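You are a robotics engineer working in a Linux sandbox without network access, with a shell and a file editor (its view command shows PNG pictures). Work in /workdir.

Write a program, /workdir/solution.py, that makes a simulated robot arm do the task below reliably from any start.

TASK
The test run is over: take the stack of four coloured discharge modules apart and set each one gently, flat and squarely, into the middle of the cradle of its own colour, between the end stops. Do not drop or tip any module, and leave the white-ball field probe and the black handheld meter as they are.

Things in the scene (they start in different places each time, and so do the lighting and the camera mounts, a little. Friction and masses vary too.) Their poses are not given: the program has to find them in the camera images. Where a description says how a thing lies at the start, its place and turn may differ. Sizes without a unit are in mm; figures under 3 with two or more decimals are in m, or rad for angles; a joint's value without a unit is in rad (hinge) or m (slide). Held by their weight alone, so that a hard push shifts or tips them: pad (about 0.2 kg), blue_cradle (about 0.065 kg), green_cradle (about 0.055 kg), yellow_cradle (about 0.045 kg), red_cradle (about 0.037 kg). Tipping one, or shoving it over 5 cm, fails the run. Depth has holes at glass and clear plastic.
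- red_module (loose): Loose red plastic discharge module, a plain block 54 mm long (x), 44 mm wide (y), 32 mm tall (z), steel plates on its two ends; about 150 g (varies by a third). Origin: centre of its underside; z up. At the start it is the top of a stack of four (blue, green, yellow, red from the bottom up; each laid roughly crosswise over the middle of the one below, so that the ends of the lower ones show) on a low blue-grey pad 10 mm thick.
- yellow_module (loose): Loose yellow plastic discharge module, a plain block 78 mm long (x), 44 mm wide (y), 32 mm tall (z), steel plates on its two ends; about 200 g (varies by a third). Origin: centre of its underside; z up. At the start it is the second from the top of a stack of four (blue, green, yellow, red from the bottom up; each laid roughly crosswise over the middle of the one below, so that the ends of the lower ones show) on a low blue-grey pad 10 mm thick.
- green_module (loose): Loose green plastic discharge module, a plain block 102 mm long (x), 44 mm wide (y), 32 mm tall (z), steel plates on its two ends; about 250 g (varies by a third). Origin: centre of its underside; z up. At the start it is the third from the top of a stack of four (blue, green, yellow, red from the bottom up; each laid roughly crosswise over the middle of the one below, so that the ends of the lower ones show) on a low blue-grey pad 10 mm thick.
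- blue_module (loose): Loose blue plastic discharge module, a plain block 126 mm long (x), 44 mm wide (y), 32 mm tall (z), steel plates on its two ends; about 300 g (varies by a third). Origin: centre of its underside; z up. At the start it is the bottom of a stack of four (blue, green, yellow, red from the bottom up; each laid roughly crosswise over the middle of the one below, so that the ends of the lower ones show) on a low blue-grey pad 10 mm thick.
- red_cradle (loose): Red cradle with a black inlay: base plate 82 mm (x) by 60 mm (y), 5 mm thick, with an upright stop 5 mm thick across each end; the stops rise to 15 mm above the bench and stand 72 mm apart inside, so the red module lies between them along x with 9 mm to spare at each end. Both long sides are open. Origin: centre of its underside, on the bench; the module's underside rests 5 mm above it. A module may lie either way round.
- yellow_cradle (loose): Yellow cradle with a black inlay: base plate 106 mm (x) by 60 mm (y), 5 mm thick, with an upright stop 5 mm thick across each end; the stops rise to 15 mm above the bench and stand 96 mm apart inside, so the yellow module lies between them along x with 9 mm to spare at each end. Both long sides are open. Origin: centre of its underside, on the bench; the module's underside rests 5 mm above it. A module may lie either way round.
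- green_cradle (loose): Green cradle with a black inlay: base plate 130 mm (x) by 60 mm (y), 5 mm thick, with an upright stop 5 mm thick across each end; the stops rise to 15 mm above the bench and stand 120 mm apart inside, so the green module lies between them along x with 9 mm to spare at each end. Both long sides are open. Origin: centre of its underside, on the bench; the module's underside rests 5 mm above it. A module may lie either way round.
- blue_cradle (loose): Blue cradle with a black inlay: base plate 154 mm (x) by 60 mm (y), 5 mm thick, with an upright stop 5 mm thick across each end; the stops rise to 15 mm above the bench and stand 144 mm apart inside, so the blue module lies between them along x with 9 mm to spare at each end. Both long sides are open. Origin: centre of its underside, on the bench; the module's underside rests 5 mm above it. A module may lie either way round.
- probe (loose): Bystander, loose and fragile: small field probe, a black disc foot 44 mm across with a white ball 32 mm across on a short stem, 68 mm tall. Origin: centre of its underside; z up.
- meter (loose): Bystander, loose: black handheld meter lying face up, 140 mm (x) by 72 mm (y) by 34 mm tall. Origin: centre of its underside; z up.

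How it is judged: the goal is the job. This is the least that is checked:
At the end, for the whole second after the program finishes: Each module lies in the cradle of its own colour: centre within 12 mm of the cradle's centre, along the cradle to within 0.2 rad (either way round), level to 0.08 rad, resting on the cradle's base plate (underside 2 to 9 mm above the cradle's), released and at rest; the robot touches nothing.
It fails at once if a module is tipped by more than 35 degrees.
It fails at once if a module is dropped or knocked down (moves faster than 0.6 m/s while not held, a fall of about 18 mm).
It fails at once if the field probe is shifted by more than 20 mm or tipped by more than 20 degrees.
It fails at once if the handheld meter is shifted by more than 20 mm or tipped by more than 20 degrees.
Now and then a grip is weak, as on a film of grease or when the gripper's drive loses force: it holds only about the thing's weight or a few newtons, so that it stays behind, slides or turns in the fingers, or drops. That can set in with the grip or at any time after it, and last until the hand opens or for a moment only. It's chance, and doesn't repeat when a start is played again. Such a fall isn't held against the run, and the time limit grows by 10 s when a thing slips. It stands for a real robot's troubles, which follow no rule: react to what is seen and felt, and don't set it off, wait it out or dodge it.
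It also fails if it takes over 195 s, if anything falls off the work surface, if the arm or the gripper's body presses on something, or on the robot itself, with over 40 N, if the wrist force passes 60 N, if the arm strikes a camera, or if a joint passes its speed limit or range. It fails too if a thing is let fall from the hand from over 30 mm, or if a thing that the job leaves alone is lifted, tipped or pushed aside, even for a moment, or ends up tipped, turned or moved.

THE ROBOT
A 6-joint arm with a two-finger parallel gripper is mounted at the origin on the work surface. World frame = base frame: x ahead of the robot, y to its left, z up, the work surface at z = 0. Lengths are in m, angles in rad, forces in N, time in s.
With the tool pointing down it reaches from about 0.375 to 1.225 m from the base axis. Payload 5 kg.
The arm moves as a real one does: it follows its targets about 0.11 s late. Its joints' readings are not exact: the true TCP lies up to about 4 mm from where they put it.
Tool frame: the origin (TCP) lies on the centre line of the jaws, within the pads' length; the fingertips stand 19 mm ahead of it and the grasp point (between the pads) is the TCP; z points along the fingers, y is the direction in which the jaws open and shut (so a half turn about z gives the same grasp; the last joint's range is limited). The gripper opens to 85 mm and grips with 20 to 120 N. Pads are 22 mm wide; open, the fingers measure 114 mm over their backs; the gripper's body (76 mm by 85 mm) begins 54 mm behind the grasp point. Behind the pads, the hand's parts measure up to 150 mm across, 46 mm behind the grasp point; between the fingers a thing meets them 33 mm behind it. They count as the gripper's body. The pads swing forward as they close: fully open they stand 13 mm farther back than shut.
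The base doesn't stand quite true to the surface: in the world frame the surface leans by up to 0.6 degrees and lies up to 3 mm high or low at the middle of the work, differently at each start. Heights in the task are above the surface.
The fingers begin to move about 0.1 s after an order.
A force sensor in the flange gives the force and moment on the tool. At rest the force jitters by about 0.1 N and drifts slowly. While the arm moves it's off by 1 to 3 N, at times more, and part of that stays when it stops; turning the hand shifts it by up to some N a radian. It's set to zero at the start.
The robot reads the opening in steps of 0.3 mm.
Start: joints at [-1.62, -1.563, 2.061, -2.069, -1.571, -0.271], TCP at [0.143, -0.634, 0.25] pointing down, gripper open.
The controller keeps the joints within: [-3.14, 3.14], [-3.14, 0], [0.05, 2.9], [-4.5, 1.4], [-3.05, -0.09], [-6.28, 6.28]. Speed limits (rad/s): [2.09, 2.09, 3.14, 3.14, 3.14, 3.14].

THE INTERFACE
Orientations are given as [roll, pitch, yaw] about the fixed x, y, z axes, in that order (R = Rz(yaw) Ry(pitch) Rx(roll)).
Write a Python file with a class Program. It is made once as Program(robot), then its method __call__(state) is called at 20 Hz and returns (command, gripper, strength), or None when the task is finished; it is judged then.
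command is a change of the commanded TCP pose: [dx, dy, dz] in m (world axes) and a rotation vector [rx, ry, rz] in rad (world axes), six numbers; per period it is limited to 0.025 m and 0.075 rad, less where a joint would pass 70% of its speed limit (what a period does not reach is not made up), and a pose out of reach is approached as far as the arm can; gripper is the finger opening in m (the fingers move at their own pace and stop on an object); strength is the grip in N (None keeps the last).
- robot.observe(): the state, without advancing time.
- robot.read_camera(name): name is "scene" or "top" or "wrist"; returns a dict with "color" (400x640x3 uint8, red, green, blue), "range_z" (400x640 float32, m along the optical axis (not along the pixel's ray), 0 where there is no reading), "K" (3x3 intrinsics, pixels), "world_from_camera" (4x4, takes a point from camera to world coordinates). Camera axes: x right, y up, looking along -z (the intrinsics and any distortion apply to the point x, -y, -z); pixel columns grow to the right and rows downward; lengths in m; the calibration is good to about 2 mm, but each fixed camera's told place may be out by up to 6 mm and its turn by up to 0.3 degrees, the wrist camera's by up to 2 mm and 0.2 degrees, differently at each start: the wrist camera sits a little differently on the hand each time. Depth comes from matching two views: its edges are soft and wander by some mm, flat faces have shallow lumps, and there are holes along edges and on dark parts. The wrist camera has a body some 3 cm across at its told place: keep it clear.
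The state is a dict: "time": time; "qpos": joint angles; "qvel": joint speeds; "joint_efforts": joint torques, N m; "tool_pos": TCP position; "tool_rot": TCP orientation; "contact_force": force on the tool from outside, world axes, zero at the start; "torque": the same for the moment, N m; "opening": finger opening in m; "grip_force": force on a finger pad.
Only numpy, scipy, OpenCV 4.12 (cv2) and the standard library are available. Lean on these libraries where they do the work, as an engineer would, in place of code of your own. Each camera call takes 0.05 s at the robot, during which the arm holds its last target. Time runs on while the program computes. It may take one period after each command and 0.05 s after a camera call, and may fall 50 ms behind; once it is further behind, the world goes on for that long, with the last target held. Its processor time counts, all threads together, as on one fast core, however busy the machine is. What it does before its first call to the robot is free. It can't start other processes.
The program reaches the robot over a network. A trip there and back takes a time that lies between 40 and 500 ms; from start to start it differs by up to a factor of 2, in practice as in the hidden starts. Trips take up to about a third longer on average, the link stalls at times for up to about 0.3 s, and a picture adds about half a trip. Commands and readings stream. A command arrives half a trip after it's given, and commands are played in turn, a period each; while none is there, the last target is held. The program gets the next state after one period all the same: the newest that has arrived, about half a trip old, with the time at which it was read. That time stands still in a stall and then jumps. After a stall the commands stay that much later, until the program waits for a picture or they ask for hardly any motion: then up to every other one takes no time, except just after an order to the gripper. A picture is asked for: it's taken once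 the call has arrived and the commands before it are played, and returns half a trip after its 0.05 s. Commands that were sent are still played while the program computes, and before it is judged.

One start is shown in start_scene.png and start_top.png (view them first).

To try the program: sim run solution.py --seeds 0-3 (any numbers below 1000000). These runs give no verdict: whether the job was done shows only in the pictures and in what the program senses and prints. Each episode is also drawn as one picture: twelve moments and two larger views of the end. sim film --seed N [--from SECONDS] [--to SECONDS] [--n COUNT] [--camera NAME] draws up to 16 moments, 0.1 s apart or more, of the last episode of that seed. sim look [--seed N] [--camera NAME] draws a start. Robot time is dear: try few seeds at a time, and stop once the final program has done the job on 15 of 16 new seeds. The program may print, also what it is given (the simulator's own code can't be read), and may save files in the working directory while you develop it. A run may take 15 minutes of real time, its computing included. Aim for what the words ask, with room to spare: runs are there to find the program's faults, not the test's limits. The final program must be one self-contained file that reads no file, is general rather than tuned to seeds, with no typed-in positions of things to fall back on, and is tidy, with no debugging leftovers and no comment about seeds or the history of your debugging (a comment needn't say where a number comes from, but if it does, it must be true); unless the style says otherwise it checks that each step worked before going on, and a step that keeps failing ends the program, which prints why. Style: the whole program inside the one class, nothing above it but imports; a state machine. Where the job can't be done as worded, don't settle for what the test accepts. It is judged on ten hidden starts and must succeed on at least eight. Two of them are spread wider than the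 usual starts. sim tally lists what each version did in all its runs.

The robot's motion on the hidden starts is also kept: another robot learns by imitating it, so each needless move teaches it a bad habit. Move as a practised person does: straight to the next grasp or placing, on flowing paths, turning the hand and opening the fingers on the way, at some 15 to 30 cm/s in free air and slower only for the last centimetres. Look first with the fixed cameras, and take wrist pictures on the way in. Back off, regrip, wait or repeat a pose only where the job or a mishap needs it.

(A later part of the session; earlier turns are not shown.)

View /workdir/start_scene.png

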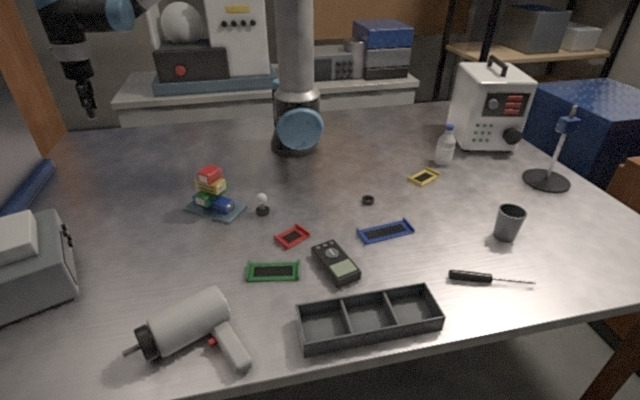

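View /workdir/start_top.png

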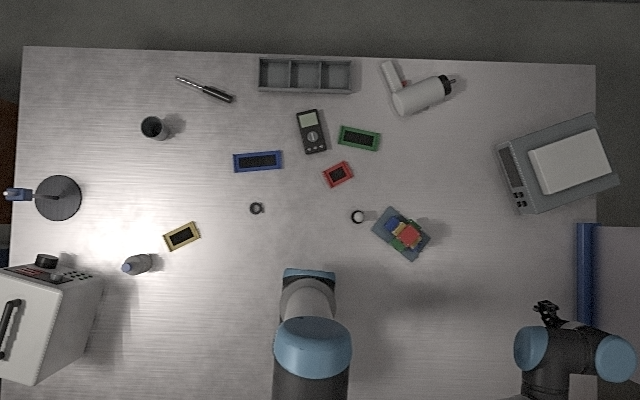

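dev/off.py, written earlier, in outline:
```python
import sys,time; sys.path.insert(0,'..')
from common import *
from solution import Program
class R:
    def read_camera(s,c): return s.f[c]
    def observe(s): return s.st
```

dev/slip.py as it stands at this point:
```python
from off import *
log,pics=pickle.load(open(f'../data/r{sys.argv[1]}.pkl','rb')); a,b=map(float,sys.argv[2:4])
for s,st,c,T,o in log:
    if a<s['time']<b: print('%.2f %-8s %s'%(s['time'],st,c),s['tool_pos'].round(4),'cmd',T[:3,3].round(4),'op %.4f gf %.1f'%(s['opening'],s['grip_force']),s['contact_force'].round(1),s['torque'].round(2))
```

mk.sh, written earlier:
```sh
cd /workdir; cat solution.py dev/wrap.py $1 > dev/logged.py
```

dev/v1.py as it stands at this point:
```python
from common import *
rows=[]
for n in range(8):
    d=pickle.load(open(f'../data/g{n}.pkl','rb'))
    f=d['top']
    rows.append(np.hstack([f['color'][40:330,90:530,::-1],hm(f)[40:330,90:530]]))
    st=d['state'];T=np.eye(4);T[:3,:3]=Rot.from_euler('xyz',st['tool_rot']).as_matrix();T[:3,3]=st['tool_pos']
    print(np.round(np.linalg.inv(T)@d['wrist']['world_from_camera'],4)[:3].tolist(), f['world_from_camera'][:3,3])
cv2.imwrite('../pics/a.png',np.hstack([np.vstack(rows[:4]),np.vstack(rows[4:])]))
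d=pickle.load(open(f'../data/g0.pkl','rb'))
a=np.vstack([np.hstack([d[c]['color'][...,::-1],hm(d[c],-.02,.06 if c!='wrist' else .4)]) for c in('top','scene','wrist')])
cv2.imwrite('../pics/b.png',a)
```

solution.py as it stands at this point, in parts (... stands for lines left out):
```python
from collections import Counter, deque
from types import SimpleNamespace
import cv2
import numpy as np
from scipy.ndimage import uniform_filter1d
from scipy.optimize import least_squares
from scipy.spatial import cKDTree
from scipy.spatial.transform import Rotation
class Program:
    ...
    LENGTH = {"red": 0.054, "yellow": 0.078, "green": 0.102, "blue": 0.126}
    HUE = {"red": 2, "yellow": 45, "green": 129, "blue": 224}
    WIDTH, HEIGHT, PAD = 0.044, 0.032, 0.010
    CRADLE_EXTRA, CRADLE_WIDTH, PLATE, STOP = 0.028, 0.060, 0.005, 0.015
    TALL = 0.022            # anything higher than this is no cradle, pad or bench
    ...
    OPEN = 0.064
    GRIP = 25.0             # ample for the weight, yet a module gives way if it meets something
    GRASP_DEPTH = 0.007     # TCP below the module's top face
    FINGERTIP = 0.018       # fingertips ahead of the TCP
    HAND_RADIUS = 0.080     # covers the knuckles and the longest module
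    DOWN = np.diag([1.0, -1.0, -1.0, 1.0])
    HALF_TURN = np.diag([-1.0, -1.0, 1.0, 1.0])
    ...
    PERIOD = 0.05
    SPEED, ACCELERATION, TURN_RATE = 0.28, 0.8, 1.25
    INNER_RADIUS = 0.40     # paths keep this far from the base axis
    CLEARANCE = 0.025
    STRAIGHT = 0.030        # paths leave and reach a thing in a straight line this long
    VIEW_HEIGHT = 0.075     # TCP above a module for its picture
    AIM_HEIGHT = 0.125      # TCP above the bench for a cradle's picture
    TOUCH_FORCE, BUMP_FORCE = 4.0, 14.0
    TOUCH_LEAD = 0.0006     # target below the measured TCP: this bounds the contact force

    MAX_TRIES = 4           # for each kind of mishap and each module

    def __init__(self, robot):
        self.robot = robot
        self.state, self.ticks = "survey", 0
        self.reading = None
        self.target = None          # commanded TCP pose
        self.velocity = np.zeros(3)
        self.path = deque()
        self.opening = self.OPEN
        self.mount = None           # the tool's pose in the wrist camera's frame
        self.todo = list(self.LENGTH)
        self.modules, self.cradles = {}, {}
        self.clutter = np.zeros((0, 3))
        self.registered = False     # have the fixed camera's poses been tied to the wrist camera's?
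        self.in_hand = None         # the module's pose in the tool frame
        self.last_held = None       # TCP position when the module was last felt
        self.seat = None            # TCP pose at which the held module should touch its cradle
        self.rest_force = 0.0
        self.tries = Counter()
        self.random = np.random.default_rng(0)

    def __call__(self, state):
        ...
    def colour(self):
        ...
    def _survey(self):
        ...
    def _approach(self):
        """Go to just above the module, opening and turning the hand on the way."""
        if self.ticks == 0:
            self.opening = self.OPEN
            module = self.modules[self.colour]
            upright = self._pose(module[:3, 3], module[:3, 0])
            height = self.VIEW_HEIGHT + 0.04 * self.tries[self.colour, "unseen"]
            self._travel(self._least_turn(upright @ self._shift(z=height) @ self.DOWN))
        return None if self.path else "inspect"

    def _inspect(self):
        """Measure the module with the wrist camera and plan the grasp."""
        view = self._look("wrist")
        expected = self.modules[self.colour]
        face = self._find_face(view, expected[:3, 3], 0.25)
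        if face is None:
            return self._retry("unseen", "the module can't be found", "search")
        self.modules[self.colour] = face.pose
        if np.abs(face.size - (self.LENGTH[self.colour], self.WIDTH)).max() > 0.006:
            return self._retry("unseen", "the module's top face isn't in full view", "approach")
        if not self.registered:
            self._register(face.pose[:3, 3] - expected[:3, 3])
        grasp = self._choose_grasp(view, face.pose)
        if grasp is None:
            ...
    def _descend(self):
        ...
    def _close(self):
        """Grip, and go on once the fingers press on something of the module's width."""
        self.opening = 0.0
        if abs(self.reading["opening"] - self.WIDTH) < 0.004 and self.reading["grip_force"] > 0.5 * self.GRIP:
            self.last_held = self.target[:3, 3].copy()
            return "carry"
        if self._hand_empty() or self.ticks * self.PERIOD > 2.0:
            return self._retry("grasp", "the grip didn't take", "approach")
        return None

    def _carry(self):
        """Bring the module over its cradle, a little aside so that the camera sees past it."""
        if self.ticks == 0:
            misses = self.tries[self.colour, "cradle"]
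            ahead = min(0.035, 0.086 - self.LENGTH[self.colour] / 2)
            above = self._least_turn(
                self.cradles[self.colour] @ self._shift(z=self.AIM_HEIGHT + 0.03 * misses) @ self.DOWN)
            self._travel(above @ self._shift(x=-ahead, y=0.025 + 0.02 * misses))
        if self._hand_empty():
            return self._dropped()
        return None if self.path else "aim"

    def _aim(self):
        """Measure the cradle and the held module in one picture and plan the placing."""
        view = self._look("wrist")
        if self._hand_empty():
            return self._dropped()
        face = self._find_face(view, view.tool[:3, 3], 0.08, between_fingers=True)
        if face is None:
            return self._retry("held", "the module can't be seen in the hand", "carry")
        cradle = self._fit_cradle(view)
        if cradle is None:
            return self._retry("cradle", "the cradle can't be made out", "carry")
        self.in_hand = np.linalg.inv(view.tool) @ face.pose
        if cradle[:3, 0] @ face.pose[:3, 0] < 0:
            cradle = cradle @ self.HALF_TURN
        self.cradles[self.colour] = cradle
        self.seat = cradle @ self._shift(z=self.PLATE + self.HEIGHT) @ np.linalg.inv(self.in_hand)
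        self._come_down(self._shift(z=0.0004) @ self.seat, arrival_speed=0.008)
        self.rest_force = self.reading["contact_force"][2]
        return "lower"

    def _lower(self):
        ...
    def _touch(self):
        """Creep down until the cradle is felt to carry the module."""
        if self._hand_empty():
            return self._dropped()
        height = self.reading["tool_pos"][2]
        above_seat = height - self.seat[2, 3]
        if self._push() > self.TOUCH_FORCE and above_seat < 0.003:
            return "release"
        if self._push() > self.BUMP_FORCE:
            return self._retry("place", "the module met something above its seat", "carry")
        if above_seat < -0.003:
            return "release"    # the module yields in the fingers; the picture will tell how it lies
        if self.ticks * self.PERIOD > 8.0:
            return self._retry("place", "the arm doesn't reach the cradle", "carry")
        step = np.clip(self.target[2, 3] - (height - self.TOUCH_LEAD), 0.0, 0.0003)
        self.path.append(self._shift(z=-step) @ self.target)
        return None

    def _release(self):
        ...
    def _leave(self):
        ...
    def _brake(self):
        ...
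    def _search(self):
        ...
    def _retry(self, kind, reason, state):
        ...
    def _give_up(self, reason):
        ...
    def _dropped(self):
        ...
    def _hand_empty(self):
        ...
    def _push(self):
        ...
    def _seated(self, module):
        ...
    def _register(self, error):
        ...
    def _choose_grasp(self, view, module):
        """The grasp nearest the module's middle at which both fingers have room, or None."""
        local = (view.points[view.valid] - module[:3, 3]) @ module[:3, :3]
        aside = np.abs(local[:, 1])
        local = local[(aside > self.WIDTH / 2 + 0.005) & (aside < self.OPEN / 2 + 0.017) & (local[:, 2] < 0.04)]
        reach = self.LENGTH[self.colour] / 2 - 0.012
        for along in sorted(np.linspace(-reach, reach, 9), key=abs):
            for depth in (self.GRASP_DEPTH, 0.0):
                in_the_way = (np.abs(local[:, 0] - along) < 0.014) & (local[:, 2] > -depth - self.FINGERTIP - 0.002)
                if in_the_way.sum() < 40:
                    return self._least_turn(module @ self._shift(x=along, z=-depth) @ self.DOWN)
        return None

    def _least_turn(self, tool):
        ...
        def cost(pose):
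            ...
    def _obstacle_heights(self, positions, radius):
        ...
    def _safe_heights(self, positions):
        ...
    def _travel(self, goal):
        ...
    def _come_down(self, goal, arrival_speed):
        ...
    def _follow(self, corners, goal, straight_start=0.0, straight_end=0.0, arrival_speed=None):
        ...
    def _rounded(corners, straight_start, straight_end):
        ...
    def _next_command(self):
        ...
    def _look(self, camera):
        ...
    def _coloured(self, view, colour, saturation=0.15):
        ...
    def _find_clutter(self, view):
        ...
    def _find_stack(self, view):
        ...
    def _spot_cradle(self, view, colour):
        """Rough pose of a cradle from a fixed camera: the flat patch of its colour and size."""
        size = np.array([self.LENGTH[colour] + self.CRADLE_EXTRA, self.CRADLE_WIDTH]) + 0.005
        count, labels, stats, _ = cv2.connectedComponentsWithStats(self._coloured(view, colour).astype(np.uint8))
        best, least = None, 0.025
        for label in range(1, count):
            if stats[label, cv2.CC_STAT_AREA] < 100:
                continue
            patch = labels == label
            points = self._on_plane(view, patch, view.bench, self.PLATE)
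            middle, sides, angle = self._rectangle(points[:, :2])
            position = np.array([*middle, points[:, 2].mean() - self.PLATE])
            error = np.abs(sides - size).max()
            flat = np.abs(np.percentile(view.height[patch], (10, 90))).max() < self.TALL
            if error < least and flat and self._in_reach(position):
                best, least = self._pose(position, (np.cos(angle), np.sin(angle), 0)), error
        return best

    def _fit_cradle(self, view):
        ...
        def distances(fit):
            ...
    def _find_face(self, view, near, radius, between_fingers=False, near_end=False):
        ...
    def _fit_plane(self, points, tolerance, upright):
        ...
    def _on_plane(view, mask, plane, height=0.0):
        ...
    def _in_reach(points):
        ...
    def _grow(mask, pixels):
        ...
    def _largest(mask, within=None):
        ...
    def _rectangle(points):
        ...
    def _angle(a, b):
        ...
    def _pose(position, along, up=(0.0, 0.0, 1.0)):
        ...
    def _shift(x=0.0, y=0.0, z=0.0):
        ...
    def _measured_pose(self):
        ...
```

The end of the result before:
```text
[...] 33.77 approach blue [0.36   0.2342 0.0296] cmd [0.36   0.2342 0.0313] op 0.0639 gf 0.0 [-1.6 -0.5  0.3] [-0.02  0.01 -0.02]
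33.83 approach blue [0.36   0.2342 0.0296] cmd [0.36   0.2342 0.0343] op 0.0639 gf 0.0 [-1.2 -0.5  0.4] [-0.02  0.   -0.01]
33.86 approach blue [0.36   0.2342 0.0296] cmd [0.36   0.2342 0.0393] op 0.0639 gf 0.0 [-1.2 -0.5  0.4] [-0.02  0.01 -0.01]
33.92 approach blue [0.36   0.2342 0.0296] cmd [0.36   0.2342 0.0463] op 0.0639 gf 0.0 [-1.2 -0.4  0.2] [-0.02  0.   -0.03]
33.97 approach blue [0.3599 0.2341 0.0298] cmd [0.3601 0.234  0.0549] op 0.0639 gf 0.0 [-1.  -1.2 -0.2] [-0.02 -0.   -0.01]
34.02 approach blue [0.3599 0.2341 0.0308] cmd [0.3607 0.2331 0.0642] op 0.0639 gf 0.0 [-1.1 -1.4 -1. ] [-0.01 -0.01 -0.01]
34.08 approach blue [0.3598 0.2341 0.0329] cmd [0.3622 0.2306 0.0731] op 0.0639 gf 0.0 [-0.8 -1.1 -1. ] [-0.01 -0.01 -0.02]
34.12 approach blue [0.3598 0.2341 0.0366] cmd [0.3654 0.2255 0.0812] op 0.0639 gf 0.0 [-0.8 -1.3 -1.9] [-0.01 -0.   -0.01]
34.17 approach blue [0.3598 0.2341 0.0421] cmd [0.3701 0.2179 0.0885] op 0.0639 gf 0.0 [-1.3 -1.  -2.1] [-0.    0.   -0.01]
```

```bash
cd /workdir/dev; cat > v6.py <<'E'
from off import *
import glob
def load(fn):
    log,pics=pickle.load(open(fn,'rb')); r=R(); r.f={x[2]:x[3] for x in pics if x[0]=='survey'}; r.st=log[0][0]; p=Program(r); p(r.st); return log,pics,r,p
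if __name__=='__main__':
  for fn in glob.glob('../data/r*.pkl'):
    log,pics,r,p=load(fn)
    for s,c,cam,f,st in pics:
        if s!='inspect': continue
        r.f={'wrist':f}; r.st=st; p.todo=[c]; v=p._look('wrist'); fc=p._find_face(v,v.tool[:3,3],.25); m=fc.pose
        local=(v.points[v.valid]-m[:3,3])@m[:3,:3]; a=abs(local[:,1])
        k=(a>.027)&(a<.049)&(local[:,2]<.04)&(abs(local[:,0])<.014)&(local[:,2]>-.027)
        print(fn,c,k.sum(),fc.size, k.any() and (np.percentile(a[k],(50,100)),np.percentile(local[k,2],(50,100))))
E
python3 v6.py
```

```text
../data/r62_-19.pkl red 23 [0.0522 0.0422] (array([0.0418, 0.0487]), array([0.0325, 0.0385]))
../data/r62_-19.pkl yellow 10 [0.0751 0.0416] (array([0.0394, 0.0483]), array([0.035 , 0.0398]))
../data/r62_-19.pkl green 17 [0.0985 0.0414] (array([0.0402, 0.0468]), array([0.0375, 0.0398]))
../data/r62_-19.pkl blue 8 [0.1231 0.0422] (array([0.0419, 0.0466]), array([0.0385, 0.0399]))
../data/r52_-3.pkl red 50 [0.0525 0.0413] (array([0.0317, 0.048 ]), array([0.0305, 0.04  ]))
../data/r52_-3.pkl yellow 10 [0.0759 0.0411] (array([0.0395, 0.0467]), array([0.0355, 0.0399]))
../data/r52_-3.pkl yellow 6 [0.0756 0.0411] (array([0.043 , 0.0477]), array([0.0368, 0.0394]))
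../data/r52_-3.pkl green 14 [0.0987 0.0413] (array([0.0407, 0.0485]), array([0.0336, 0.0397]))
../data/r52_-3.pkl green 1 [0.0992 0.0412] (array([0.0271, 0.0271]), array([-0.0267, -0.0267]))
../data/r52_-3.pkl blue 18 [0.123  0.0422] (array([0.0421, 0.0487]), array([0.0361, 0.0399]))
../data/r31_28.pkl red 34 [0.0526 0.0417] (array([0.0337, 0.0482]), array([0.0349, 0.0399]))
../data/r31_28.pkl yellow 27 [0.0758 0.0415] (array([0.0418, 0.0486]), array([0.0276, 0.0398]))
../data/r31_28.pkl green 16 [0.0995 0.0412] (array([0.0426, 0.0486]), array([0.0301, 0.04  ]))
../data/r31_28.pkl blue 19 [0.1232 0.0418] (array([0.0442, 0.0484]), array([0.0227, 0.0352]))
../data/r51_17.pkl red 19 [0.052 0.042] (array([0.0288, 0.0397]), array([0.0282, 0.0377]))
../data/r51_17.pkl yellow 17 [0.0757 0.0417] (array([0.0406, 0.0458]), array([0.0278, 0.0365]))
../data/r51_17.pkl green 12 [0.0994 0.0416] (array([0.0401, 0.047 ]), array([0.0324, 0.0389]))
../data/r51_17.pkl blue 24 [0.1228 0.042 ] (array([0.0397, 0.0487]), array([0.0352, 0.0398]))
../data/r51_17.pkl blue 4 [0.123  0.0419] (array([0.0422, 0.0431]), array([0.0361, 0.0392]))
```

```bash
cd /workdir; cat > dev/p1.py <<'E'
s=open('/workdir/solution.py').read()
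def rep(a,b):
    global s
    assert s.count(a)==1,(a,s.count(a)); s=s.replace(a,b)
rep("TOUCH_LEAD = 0.0006 ","TOUCH_LEAD = 0.00035")
rep("""        local = (view.points[view.valid] - module[:3, 3]) @ module[:3, :3]
""","""        own_hand = view.valid & ((view.points - view.tool[:3, 3]) @ view.tool[:3, 2] < 0.03)
        local = (view.points[view.valid & ~self._grow(own_hand, 6)] - module[:3, 3]) @ module[:3, :3]
""")
rep("""                    return self._least_turn(module @ self._shift(x=along, z=-depth) @ self.DOWN)
""","""                    grasp = self._least_turn(module @ self._shift(x=along, z=-depth) @ self.DOWN)
                    return grasp @ self._shift(y=-self.jaw_offset)
""")
rep("""        self.todo = list""","""        self.jaw_offset = 0.0       # where the wrist camera sees the middle of the jaws, along the tool's y
        self.todo = list""")
rep("""        self.in_hand = np.linalg.inv(view.tool) @ face.pose
        if cradle""","""        self.in_hand = np.linalg.inv(view.tool) @ face.pose
        self.jaw_offset = np.clip(self.in_hand[1, 3], -0.0025, 0.0025)
        if cradle""")
rep("""        if abs(self.reading["opening"] - self.WIDTH) < 0.004 and self.reading["grip_force"] > 0.5 * self.GRIP:
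            self.last_held = self.target[:3, 3].copy()
            return "carry"
        if self._hand_empty() or self.ticks * self.PERIOD > 2.0:
            return self._retry("grasp", "the grip didn't take", "approach")
        return None
""","""        if self.ticks == 0:
            self.touched_at = np.inf
        if abs(self.reading["opening"] - self.WIDTH) < 0.003:
            if self.reading["grip_force"] > 0.5 * self.GRIP:
                self.last_held = self.target[:3, 3].copy()
                return "carry"
            self.touched_at = min(self.touched_at, self.reading["time"])
            if self.reading["time"] > self.touched_at + 0.25:
                return self._retry("grasp", "the grip is weak", "reopen")
        elif self._hand_empty() or self.ticks * self.PERIOD > 2.5:
            return self._retry("grasp", "the fingers didn't close on the module", "approach")
        return None

    def _reopen(self):
        \"\"\"Open the fingers where they are, to grip afresh.\"\"\"
        self.opening = self.OPEN
        if self.reading["opening"] > self.OPEN - 0.008:
            return "close"
        if self.ticks * self.PERIOD > 2.5:
            return self._give_up("the fingers don't open")
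        return None
""")
rep("""        self.last_held = None ""","""        self.touched_at = np.inf    # when the closing fingers met the module
        self.last_held = None """)
rep("""        if self._push() > self.TOUCH_FORCE and above_seat < 0.003:
""","""        if self._push() > self.TOUCH_FORCE and above_seat < 0.003:
            self.path.append(self._shift(z=min(height - self.target[2, 3], 0.001)) @ self.target)
""")
rep("""        count, labels, stats, _ = cv2.connectedComponentsWithStats(self._coloured(view, colour).astype(np.uint8))
        best, least = None, 0.025
        for label in range(1, count):
            if stats[label, cv2.CC_STAT_AREA] < 100:
                continue
            patch = labels == label
            points = self._on_plane(view, patch, view.bench, self.PLATE)
            middle, sides, angle = self._rectangle(points[:, :2])
            position = np.array([*middle, points[:, 2].mean() - self.PLATE])
            error = np.abs(sides - size).max()
            flat = np.abs(np.percentile(view.height[patch], (10, 90))).max() < self.TALL
            if error < least and flat and self._in_reach(position):
                best, least = self._pose(position, (np.cos(angle), np.sin(angle), 0)), error
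        return best
""","""        best, least = None, 0.035
        for saturation in (0.15, 0.08):     # glare washes the colours out
            mask = self._coloured(view, colour, saturation).astype(np.uint8)
            _, labels, stats, _ = cv2.connectedComponentsWithStats(mask)
            for label in 1 + np.flatnonzero(stats[1:, cv2.CC_STAT_AREA] > 100):
                patch = labels == label
                points = self._on_plane(view, patch, view.bench, self.PLATE)
                middle, sides, angle = self._rectangle(points[:, :2])
                position = np.array([*middle, points[:, 2].mean() - self.PLATE])
                error = np.abs(sides - size).max()
                flat = np.abs(np.percentile(view.height[patch], (10, 90))).max() < self.TALL
                on_pad = any(np.linalg.norm(middle - m[:2, 3]) < 0.08 for m in self.modules.values())
                if error < least and flat and not on_pad and self._in_reach(position):
                    best, least = self._pose(position, (np.cos(angle), np.sin(angle), 0)), error
        return best
""")
open('/workdir/solution.py','w').write(s)
E
python3 dev/p1.py; (cd dev; python3 off.py | head -48 | grep -c False); sh dev/mk.sh; sim run dev/logged.py --seeds 10-17 | grep -v "is in its"
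```

```text
1
seed 10: ran (40.07 s, 0.33 s of it while the program computed)
  peaks (forces smoothed over 0.04 s; joint_speed as a share of its limit): {'wrist_N': 9.73, 'joint_speed': 0.53}
  printed:
    key 57_15
       t=11.3 red off mm [-0.  -0.1  0.3] yaw -0.006 tilt 0.002 peak 8.0 touch ticks 9 inhand [ 0.6 -1.5 -6.7] [-0.005  0.001]
       t=19.8 yellow off mm [ 0.3 -0.2  0.2] yaw -0.001 tilt 0.000 peak 9.5 touch ticks 9 inhand [-0.9 -1.6 -6.7] [-0.     0.003]
       t=29.0 green off mm [ 0.  -0.1  0.1] yaw -0.003 tilt 0.002 peak 9.9 touch ticks 15 inhand [-0.2 -1.6 -6.8] [0.002 0.002]
       t=37.9 blue off mm [-0.  -0.1  0.2] yaw -0.001 tilt 0.001 peak 12.8 touch ticks 9 inhand [-1.1 -1.7 -6.7] [ 0.001 -0.001]
seed 11: ran (41.9 s, 0.3 s of it while the program computed)
  peaks (forces smoothed over 0.04 s; joint_speed as a share of its limit): {'wrist_N': 9.14, 'joint_speed': 0.41}
  printed:
    key 36_27
       t=11.4 red off mm [-0.2  0.3  0.2] yaw -0.003 tilt 0.001 peak 8.8 touch ticks 12 inhand [ 1.2  0.5 -6.7] [-0.    -0.002]
       t=20.6 yellow off mm [0.  0.1 0. ] yaw 0.001 tilt 0.002 peak 11.2 touch ticks 15 inhand [-1.   0.4 -6.6] [ 0.001 -0.004]
       t=30.5 green off mm [ 0.3 -0.2  0.3] yaw -0.000 tilt 0.001 peak 10.3 touch ticks 11 inhand [-0.5  0.2 -6.7] [0.001 0.   ]
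       t=39.6 blue off mm [-0.   0.1  0.2] yaw 0.002 tilt 0.000 peak 13.9 touch ticks 11 inhand [-1.1  0.2 -6.5] [ 0.001 -0.001]
seed 12: ran (41.68 s, 0.33 s of it while the program computed)
  peaks (forces smoothed over 0.04 s; joint_speed as a share of its limit): {'wrist_N': 8.23, 'joint_speed': 0.52}
  printed:
    key 54_5
       t=11.5 red off mm [-0.  -0.3 -0.9] yaw 0.006 tilt 0.001 peak 8.5 touch ticks 24 inhand [ 0.6 -0.6 -6.4] [-0.     0.002]
       t=20.7 yellow off mm [ 0.3 -0.1 -1. ] yaw -0.001 tilt 0.001 peak 8.4 touch ticks 27 inhand [-1.7 -0.3 -6.3] [-0.001  0.001]
       t=30.0 green off mm [ 0.  -0.1 -0.9] yaw 0.001 tilt 0.001 peak 7.7 touch ticks 25 inhand [-1.9 -0.4 -6.4] [ 0.    -0.001]
       t=39.4 blue off mm [ 0.  -0.2 -0.8] yaw 0.002 tilt 0.001 peak 10.1 touch ticks 22 inhand [-1.7 -0.7 -6.3] [ 0.    -0.005]
seed 13: ran (47.36 s, 0.38 s of it while the program computed)
  peaks (forces smoothed over 0.04 s; joint_speed as a share of its limit): {'wrist_N': 7.99, 'joint_speed': 0.39}
  printed:
    key 38_-30
       t=13.1 red off mm [-0.1  0.2 -0.1] yaw -0.005 tilt 0.002 peak 3.5 touch ticks 72 inhand [ 0.3  1.  -7. ] [ 0.003 -0.003]
       t=18.69 in carry
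    yellow: the module slipped out of the fingers; trying again
       t=26.8 yellow off mm [-0.  -0.1 -0.3] yaw 0.003 tilt 0.002 peak 10.7 touch ticks 15 inhand [-1.5  0.9 -6.9] [-0.    -0.003]
       t=35.6 green off mm [-0.   0.6  0.6] yaw -0.000 tilt 0.002 peak 6.5 touch ticks 3 inhand [-1.1  1.3 -6.9] [0.001 0.002]
       t=45.2 blue off mm [-0.2 -0.2  0.4] yaw -0.004 tilt 0.001 peak 9.2 touch ticks 4 inhand [-0.4  0.4 -7. ] [ 0.    -0.002]
seed 14: ran (38.08 s, 0.13 s of it while the program computed)
  peaks (forces smoothed over 0.04 s; joint_speed as a share of its limit): {'wrist_N': 7.18, 'joint_speed': 0.38}
  printed:
    key 65_14
       t=10.9 red off mm [0.2 0.2 0.7] yaw -0.001 tilt 0.001 peak 9.2 touch ticks 2 inhand [-0.7  0.3 -4.4] [0.004 0.002]
       t=19.7 yellow off mm [0.1 0.4 0.4] yaw -0.014 tilt 0.002 peak 9.1 touch ticks 4 inhand [-0.2  0.6 -7. ] [0.002 0.002]
       t=27.6 green off mm [0.  0.1 0.7] yaw -0.002 tilt 0.003 peak 9.5 touch ticks 3 inhand [-1.4  0.3 -7.1] [0. 0.]
       t=35.9 blue off mm [0.  0.4 0.6] yaw -0.003 tilt 0.001 peak 9.0 touch ticks 5 inhand [-0.8  0.5 -7. ] [-0.001  0.003]
seed 15: ran (45.58 s, 0.47 s of it while the program computed)
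  peaks (forces smoothed over 0.04 s; joint_speed as a share of its limit): {'wrist_N': 52.31, 'joint_speed': 0.58}
  printed:
    key 44_4
       t=6.15 in carry
    red: the module slipped out of the fingers; trying again
       t=10.22 in carry
    red: the module slipped out of the fingers; trying again
       t=18.4 red off mm [-0.   0.2 -0.1] yaw -0.002 tilt 0.003 peak 11.1 touch ticks 16 inhand [ 0.6 -1.8 -6.4] [-0.002  0.003]
       t=26.7 yellow off mm [ 0.3  0.3 -0.2] yaw -0.005 tilt 0.002 peak 10.0 touch ticks 16 inhand [-0.6 -1.9 -6.5] [-0.    -0.001]
       t=33.22 in lower
    green: the module met something above its seat; trying again
       t=36.08 in lower
    green: the module met something above its seat; trying again
       t=38.79 in lower
    green: the module met something above its seat; trying again
       t=41.45 in lower
    green: the module met something above its seat; trying again
       t=44.11 in lower
    giving up: green: the module met something above its seat
seed 16: ran (40.53 s, 0.47 s of it while the program computed)
  peaks (forces smoothed over 0.04 s; joint_speed as a share of its limit): {'wrist_N': 10.81, 'joint_speed': 0.54}
  printed:
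    key 50_-11
       t=10.8 red off mm [-0.  -0.1 -0.5] yaw -0.003 tilt 0.002 peak 12.6 touch ticks 26 inhand [ 0.7 -0.4 -6.6] [0.001 0.002]
       t=19.6 yellow off mm [-0.3  0.1 -0.6] yaw 0.019 tilt 0.001 peak 7.5 touch ticks 24 inhand [-1.3 -0.3 -6.6] [-0.     0.001]
       t=28.5 green off mm [ 0.3  0.3 -0.4] yaw -0.001 tilt 0.001 peak 8.4 touch ticks 18 inhand [-1.8 -0.1 -6.6] [ 0.001 -0.001]
       t=38.3 blue off mm [ 0.   0.1 -0.4] yaw -0.001 tilt 0.002 peak 7.7 touch ticks 18 inhand [-1.7 -0.3 -6.6] [-0.    -0.001]
seed 17: ran (37.61 s, 0.25 s of it while the program computed)
  peaks (forces smoothed over 0.04 s; joint_speed as a share of its limit): {'wrist_N': 12.69, 'joint_speed': 0.53}
  printed:
    key 50_-13
       t=9.5 red off mm [0.  0.1 0.9] yaw 0.001 tilt 0.001 peak 13.3 touch ticks 4 inhand [ 0.8 -0.7 -7.1] [0.003 0.003]
       t=17.3 yellow off mm [-0.  -0.2  0.6] yaw -0.003 tilt 0.001 peak 9.5 touch ticks 4 inhand [-0.5 -0.8 -7. ] [-0.001  0.002]
       t=26.0 green off mm [-0.1 -0.1  0.8] yaw 0.005 tilt 0.003 peak 12.6 touch ticks 4 inhand [-0.4 -0.8 -7.1] [-0.001 -0.001]
       t=32.16 in aim
    blue: the cradle can't be made out; trying again
       t=35.4 blue off mm [0.  0.1 1.1] yaw -0.008 tilt 0.002 peak 15.3 touch ticks 2 inhand [-0.5 -0.7 -6.9] [0.    0.001]
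seed 10 drawn, picture: /workdir/pics/film_22_10.png
seed 11 drawn, picture: /workdir/pics/film_22_11.png
seed 12 drawn, picture: /workdir/pics/film_22_12.png
seed 13 drawn, picture: /workdir/pics/film_22_13.png
seed 14 drawn, picture: /workdir/pics/film_22_14.png
seed 15 drawn, picture: /workdir/pics/film_22_15.png
seed 16 drawn, picture: /workdir/pics/film_22_16.png
seed 17 drawn, picture: /workdir/pics/film_22_17.png
8 run
Exception ignored on flushing sys.stdout:
BrokenPipeError: [Errno 32] Broken pipe
```

View /workdir/pics/film_22_15.png

```bash
cd /workdir/dev; python3 slip.py 44_4 31.6 34; echo; python3 slip.py 38_-30 8.6 13.2 | awk 'NR%3==0'; cat > sheet.py <<'E'
from off import *
ims=[]
for spec in sys.argv[1:]:
    key,a,b=spec.split(':'); log,pics=pickle.load(open(f'../data/r{key}.pkl','rb'))
    for s,c,cam,f,st in pics:
        if float(a)<st['time']<float(b):
            im=f['color'][...,::-1].copy(); cv2.putText(im,f"{key} {s} {c} {st['time']:.1f}",(5,20),0,.6,(0,255,255),2); ims.append(im)
while len(ims)%3: ims.append(ims[0]*0)
cv2.imwrite('../pics/a.png',np.vstack([np.hstack(ims[i:i+3]) for i in range(0,len(ims),3)]))
E
python3 sheet.py 44_4:28:36 50_-13:31:36
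```

View /workdir/pics/a.png

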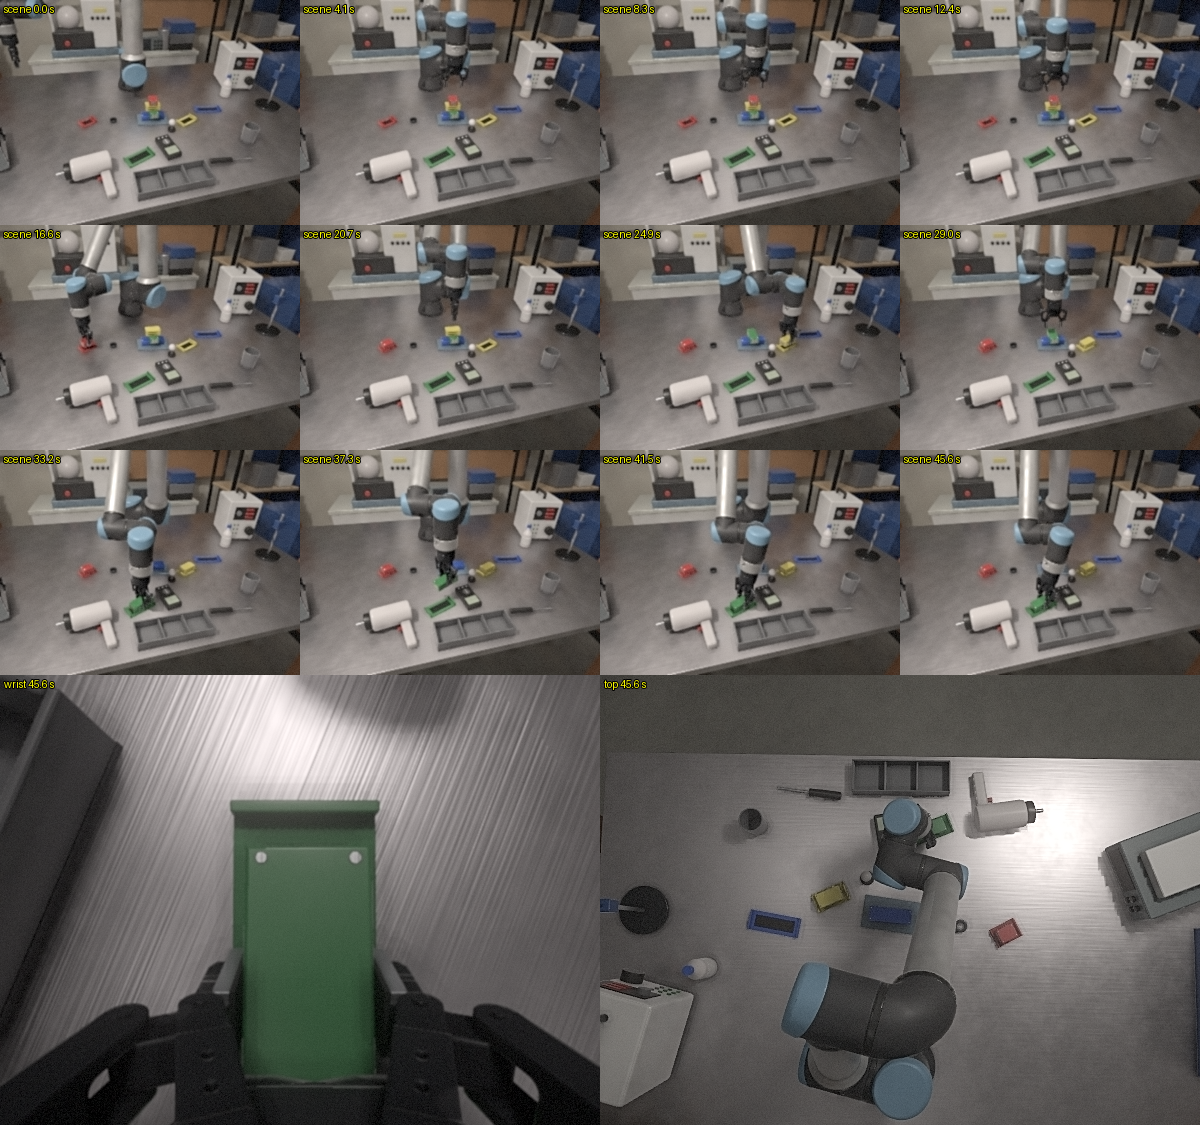

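```text
31.88 lower    green [ 0.6757 -0.0526  0.1223] cmd [ 0.677  -0.0533  0.1214] op 0.0435 gf 26.2 [-1.2  0.8 -1.6] [-0.02 -0.03 -0.01]
31.94 lower    green [ 0.6758 -0.0527  0.1223] cmd [ 0.6788 -0.0542  0.1192] op 0.0435 gf 26.2 [-1.   0.3 -1.5] [-0.02 -0.04 -0.01]
31.98 lower    green [ 0.6758 -0.0526  0.1223] cmd [ 0.6817 -0.0558  0.1155] op 0.0435 gf 26.2 [-1.5  0.2 -1.5] [-0.02 -0.03 -0.  ]
32.03 lower    green [ 0.6758 -0.0527  0.1223] cmd [ 0.6857 -0.058   0.1102] op 0.0435 gf 26.2 [-1.5  0.8 -1.9] [-0.01 -0.02 -0.01]
32.08 lower    green [ 0.6759 -0.0527  0.1222] cmd [ 0.6907 -0.0606  0.1031] op 0.0435 gf 26.2 [-1.1  0.6 -1.6] [ 0.    0.02 -0.01]
32.12 lower    green [ 0.6763 -0.0529  0.1218] cmd [ 0.6959 -0.0635  0.0946] op 0.0435 gf 26.2 [-1.2  1.3 -0.6] [ 0.03  0.05 -0.  ]
32.16 lower    green [ 0.677  -0.0532  0.1211] cmd [ 0.7007 -0.066   0.0855] op 0.0435 gf 26.2 [-1.   0.9 -0.6] [0.02 0.08 0.01]
32.23 lower    green [ 0.6798 -0.0547  0.1178] cmd [ 0.7043 -0.0679  0.0768] op 0.0435 gf 26.2 [-1.1  0.2  0.4] [ 0.05  0.09 -0.  ]
32.28 lower    green [ 0.6827 -0.0562  0.114 ] cmd [ 0.7065 -0.0691  0.0692] op 0.0435 gf 26.3 [-0.8  0.5 -0.3] [ 0.05  0.08 -0.01]
32.33 lower    green [ 0.6864 -0.0582  0.1091] cmd [ 0.7075 -0.0696  0.0625] op 0.0435 gf 26.3 [-0.5  1.4 -0.3] [ 0.04  0.07 -0.01]
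32.39 lower    green [ 0.6917 -0.061   0.1013] cmd [ 0.7078 -0.0698  0.0569] op 0.0435 gf 26.3 [-0.5  1.3 -0.9] [-0.02 -0.01  0.  ]
32.42 lower    green [ 0.6949 -0.0627  0.0961] cmd [ 0.7079 -0.0698  0.0521] op 0.0435 gf 26.3 [-1.1 -1.2 -2.6] [-0.05 -0.07 -0.01]
32.48 lower    green [ 0.6999 -0.0655  0.0863] cmd [ 0.7079 -0.0698  0.0481] op 0.0435 gf 26.3 [ 0.2 -1.2 -1.6] [-0.11 -0.13 -0.  ]
32.53 lower    green [ 0.7031 -0.0673  0.078 ] cmd [ 0.7079 -0.0698  0.0447] op 0.0435 gf 26.3 [ 0.8 -0.3 -1. ] [-0.12 -0.16 -0.  ]
32.59 lower    green [ 0.7056 -0.0687  0.0691] cmd [ 0.7079 -0.0698  0.0419] op 0.0435 gf 26.3 [-0.7 -0.2 -0.9] [-0.12 -0.14 -0.01]
32.63 lower    green [ 0.7066 -0.0692  0.0636] cmd [ 0.7079 -0.0698  0.0395] op 0.0435 gf 26.3 [-0.8  0.4 -2.6] [-0.1  -0.11 -0.01]
32.67 lower    green [ 0.7071 -0.0695  0.0587] cmd [ 0.7079 -0.0698  0.0375] op 0.0435 gf 26.3 [-1.5 -0.3 -3. ] [-0.1  -0.09 -0.01]
32.73 lower    green [ 0.7074 -0.0697  0.0536] cmd [ 0.7079 -0.0698  0.0358] op 0.0435 gf 26.3 [-1.1  0.3 -2.8] [-0.07 -0.06  0.  ]
32.77 lower    green [ 0.7075 -0.0697  0.0493] cmd [ 0.7079 -0.0698  0.0344] op 0.0435 gf 26.3 [-0.7 -0.3 -2.1] [-0.07 -0.04 -0.01]
32.83 lower    green [ 0.7076 -0.0698  0.0457] cmd [ 0.7079 -0.0698  0.0332] op 0.0435 gf 26.3 [-1.   0.2 -2.1] [-0.07 -0.05 -0.01]
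32.88 lower    green [ 0.7076 -0.0698  0.0424] cmd [ 0.7079 -0.0698  0.0322] op 0.0435 gf 26.3 [-0.6  1.3 -1.6] [-0.06 -0.03  0.  ]
32.94 lower    green [ 0.7076 -0.0698  0.0397] cmd [ 0.7079 -0.0698  0.0314] op 0.0435 gf 26.3 [-0.7  0.5 -1.8] [-0.05 -0.04 -0.01]
32.98 lower    green [ 0.7076 -0.0698  0.0383] cmd [ 0.7079 -0.0698  0.0308] op 0.0435 gf 27.1 [-1. -1.  4.] [-0.13  0.15  0.03]
33.03 lower    green [ 0.7081 -0.07    0.0366] cmd [ 0.7079 -0.0698  0.0303] op 0.0435 gf 27.4 [-0.6 -0.8  7.8] [-0.21  0.13  0.03]
33.09 lower    green [ 0.7083 -0.0701  0.0351] cmd [ 0.7079 -0.0698  0.0299] op 0.0435 gf 27.5 [-0.4 -1.8  7.7] [-0.23 -0.    0.01]
33.12 lower    green [ 0.7083 -0.0701  0.0345] cmd [ 0.7079 -0.0698  0.0296] op 0.0435 gf 27.6 [-0.3 -2.2  7.4] [-0.22 -0.05  0.  ]
33.16 lower    green [ 0.7084 -0.0701  0.0336] cmd [ 0.7079 -0.0698  0.0294] op 0.0435 gf 27.6 [-0.  -1.7  7.7] [-0.22 -0.07 -0.01]
33.22 carry    green [ 0.7087 -0.0702  0.0329] cmd [ 0.7079 -0.0698  0.0298] op 0.0435 gf 30.7 [-7.9  2.3 32.8] [ 0.75  2.25 -0.03]
33.29 carry    green [ 0.7093 -0.0704  0.0327] cmd [ 0.7079 -0.0698  0.0311] op 0.0435 gf 32.0 [-10.8   2.6  42.9] [ 0.91  2.98 -0.01]
33.33 carry    green [ 0.7096 -0.0705  0.0327] cmd [ 0.7079 -0.0698  0.0341] op 0.0435 gf 32.5 [-11.    2.5  47. ] [ 1.02  3.18 -0.03]
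33.39 carry    green [ 0.7099 -0.0706  0.0326] cmd [ 0.7079 -0.0698  0.0391] op 0.0435 gf 33.1 [-12.4   3.8  52.1] [ 1.16  3.5  -0.04]
33.43 carry    green [ 0.7101 -0.0706  0.0325] cmd [ 0.7079 -0.0698  0.0461] op 0.0435 gf 33.2 [-12.4   3.8  52.4] [1.13 3.52 0.05]
33.48 carry    green [ 0.7101 -0.0706  0.0326] cmd [ 0.7078 -0.0698  0.0551] op 0.0435 gf 32.9 [-10.8   3.6  49. ] [1.04 3.11 0.04]
33.53 carry    green [ 0.71   -0.0706  0.0328] cmd [ 0.7068 -0.0691  0.0658] op 0.0435 gf 29.9 [ 2.3 -0.2 23.5] [ 0.05 -0.7   0.02]
33.59 carry    green [ 0.7091 -0.0703  0.0335] cmd [ 0.704  -0.0673  0.0776] op 0.0435 gf 26.8 [-0.3 -0.8 -1.1] [-0.05 -0.1  -0.02]
33.63 carry    green [ 0.708  -0.0699  0.0349] cmd [ 0.6994 -0.0641  0.0892] op 0.0435 gf 26.6 [-1.1 -0.3 -3.6] [-0.02  0.07 -0.01]
33.69 carry    green [ 0.7075 -0.0697  0.0398] cmd [ 0.6937 -0.0603  0.0993] op 0.0435 gf 26.6 [-0.6 -0.7 -4.2] [-0.04 -0.   -0.01]
33.74 carry    green [ 0.7073 -0.0696  0.0465] cmd [ 0.688  -0.0564  0.1075] op 0.0435 gf 26.6 [-0.4 -0.5 -2.9] [-0.07 -0.06 -0.  ]
33.78 carry    green [ 0.707  -0.0694  0.0536] cmd [ 0.683  -0.0531  0.1137] op 0.0435 gf 26.6 [-1.5 -0.1 -3.8] [-0.11 -0.13 -0.01]
33.83 carry    green [ 0.7062 -0.0688  0.0619] cmd [ 0.679  -0.0504  0.1182] op 0.0435 gf 26.6 [ 0.5 -0.9 -4.7] [-0.14 -0.15 -0.01]
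33.87 carry    green [ 0.7045 -0.0677  0.071 ] cmd [ 0.6762 -0.0485  0.1213] op 0.0435 gf 26.6 [-0.4 -0.3 -4.4] [-0.16 -0.18 -0.01]
33.91 carry    green [ 0.7018 -0.0658  0.0803] cmd [ 0.6745 -0.0473  0.123 ] op 0.0435 gf 26.6 [ 1.6 -0.5 -2.5] [-0.13 -0.16 -0.01]
33.99 carry    green [ 0.694  -0.0604  0.0974] cmd [ 0.6738 -0.0469  0.1237] op 0.0435 gf 26.6 [-1.7  0.8 -1.4] [-0.04 -0.02 -0.  ]

8.72 lower    red [0.3936 0.3237 0.0382] cmd [0.3938 0.3238 0.0327] op 0.0438 gf 19.1 [ 8.3 -2.5 -0.4] [-0.06 -0.01  0.25]
8.87 lower    red [0.3937 0.3237 0.0347] cmd [0.3938 0.3238 0.032 ] op 0.0438 gf 19.1 [ 8.  -2.1 -0.7] [-0.05 -0.01  0.24]
9.02 touch    red [0.3937 0.3237 0.0328] cmd [0.3938 0.3238 0.0319] op 0.0438 gf 19.1 [ 9.  -2.1 -0.9] [-0.05 -0.01  0.26]
9.16 touch    red [0.3937 0.3237 0.032 ] cmd [0.3938 0.3238 0.0317] op 0.0438 gf 19.1 [ 8.6 -2.  -1. ] [-0.05 -0.01  0.25]
9.31 touch    red [0.3937 0.3237 0.0319] cmd [0.3938 0.3238 0.0315] op 0.0438 gf 19.1 [ 8.2 -2.2 -0.7] [-0.04 -0.02  0.25]
9.45 touch    red [0.3937 0.3238 0.0317] cmd [0.3938 0.3238 0.0313] op 0.0438 gf 19.1 [ 8.1 -1.9 -0.9] [-0.05 -0.02  0.25]
9.61 touch    red [0.3937 0.3238 0.0315] cmd [0.3938 0.3238 0.0311] op 0.0438 gf 19.2 [ 8.4 -1.8 -0. ] [-0.01  0.01  0.25]
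9.76 touch    red [0.3938 0.3238 0.0313] cmd [0.3938 0.3238 0.031 ] op 0.0438 gf 19.1 [ 7.6 -2.3  2.8] [-0.07  0.23  0.26]
9.91 touch    red [0.3938 0.3238 0.0312] cmd [0.3938 0.3238 0.0308] op 0.0438 gf 19.2 [ 8.  -1.9  2.1] [-0.05  0.24  0.26]
10.07 touch    red [0.3938 0.3238 0.031 ] cmd [0.3938 0.3238 0.0307] op 0.0438 gf 19.1 [ 7.5 -1.9  2.4] [-0.04  0.24  0.25]
10.22 touch    red [0.3938 0.3238 0.0309] cmd [0.3938 0.3238 0.0305] op 0.0438 gf 19.1 [ 7.7 -2.4  2.2] [-0.05  0.25  0.26]
10.36 touch    red [0.3938 0.3238 0.0307] cmd [0.3938 0.3238 0.0304] op 0.0438 gf 19.1 [ 7.5 -2.1  2.4] [-0.04  0.24  0.26]
10.51 touch    red [0.3938 0.3238 0.0306] cmd [0.3938 0.3238 0.0302] op 0.0438 gf 19.1 [ 7.3 -2.2  2.6] [-0.04  0.24  0.25]
10.67 touch    red [0.3938 0.3238 0.0304] cmd [0.3938 0.3238 0.0301] op 0.0438 gf 19.1 [ 7.8 -2.3  2.3] [-0.04  0.25  0.26]
10.81 touch    red [0.3938 0.3238 0.0303] cmd [0.3938 0.3238 0.0299] op 0.0438 gf 19.1 [ 7.9 -2.   2. ] [-0.04  0.24  0.26]
10.96 touch    red [0.3938 0.3238 0.0301] cmd [0.3938 0.3238 0.0298] op 0.0438 gf 19.1 [ 7.8 -1.8  2.2] [-0.03  0.25  0.26]
11.12 touch    red [0.3938 0.3238 0.03  ] cmd [0.3938 0.3238 0.0296] op 0.0438 gf 19.1 [ 7.7 -2.   2.2] [-0.04  0.24  0.26]
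11.23 touch    red [0.3938 0.3238 0.0298] cmd [0.3938 0.3238 0.0295] op 0.0438 gf 19.1 [ 7.8 -2.1  2.3] [-0.04  0.24  0.25]
11.42 touch    red [0.3938 0.3238 0.0296] cmd [0.3938 0.3238 0.0293] op 0.0438 gf 19.1 [ 7.7 -2.2  2.4] [-0.04  0.24  0.24]
11.57 touch    red [0.3938 0.3238 0.0295] cmd [0.3938 0.3238 0.0291] op 0.0438 gf 19.1 [ 7.  -1.8  2. ] [-0.04  0.25  0.25]
11.69 touch    red [0.3938 0.3238 0.0294] cmd [0.3938 0.3238 0.029 ] op 0.0438 gf 19.1 [ 7.5 -1.9  2.4] [-0.04  0.23  0.25]
11.86 touch    red [0.3938 0.3238 0.0292] cmd [0.3938 0.3238 0.0288] op 0.0438 gf 19.1 [ 7.5 -2.4  2.3] [-0.04  0.25  0.25]
12.01 touch    red [0.3938 0.3238 0.0291] cmd [0.3938 0.3238 0.0287] op 0.0438 gf 19.1 [ 7.4 -2.   2. ] [-0.04  0.25  0.26]
12.14 touch    red [0.3938 0.3238 0.0289] cmd [0.3938 0.3238 0.0285] op 0.0438 gf 19.1 [ 7.4 -2.4  2. ] [-0.03  0.24  0.26]
12.30 touch    red [0.3938 0.3238 0.0287] cmd [0.3938 0.3238 0.0284] op 0.0438 gf 19.1 [ 7.3 -2.5  2.4] [-0.04  0.24  0.26]
12.47 touch    red [0.3938 0.3238 0.0286] cmd [0.3938 0.3238 0.0282] op 0.0438 gf 19.1 [ 7.6 -2.1  2.4] [-0.04  0.24  0.25]
12.61 release  red [0.3938 0.3238 0.0284] cmd [0.3938 0.3238 0.0282] op 0.0438 gf 19.1 [ 7.6 -2.2  2.1] [-0.03  0.24  0.26]
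12.77 release  red [0.3938 0.3238 0.0282] cmd [0.3938 0.3238 0.0282] op 0.0438 gf 19.1 [ 7.6 -2.2  1.9] [-0.04  0.24  0.25]
13.18 approach yellow [0.3938 0.3238 0.0282] cmd [0.3938 0.3238 0.0328] op 0.0639 gf 0.0 [ 8.4 -2.3  0.3] [-0.05 -0.02  0.25]
```

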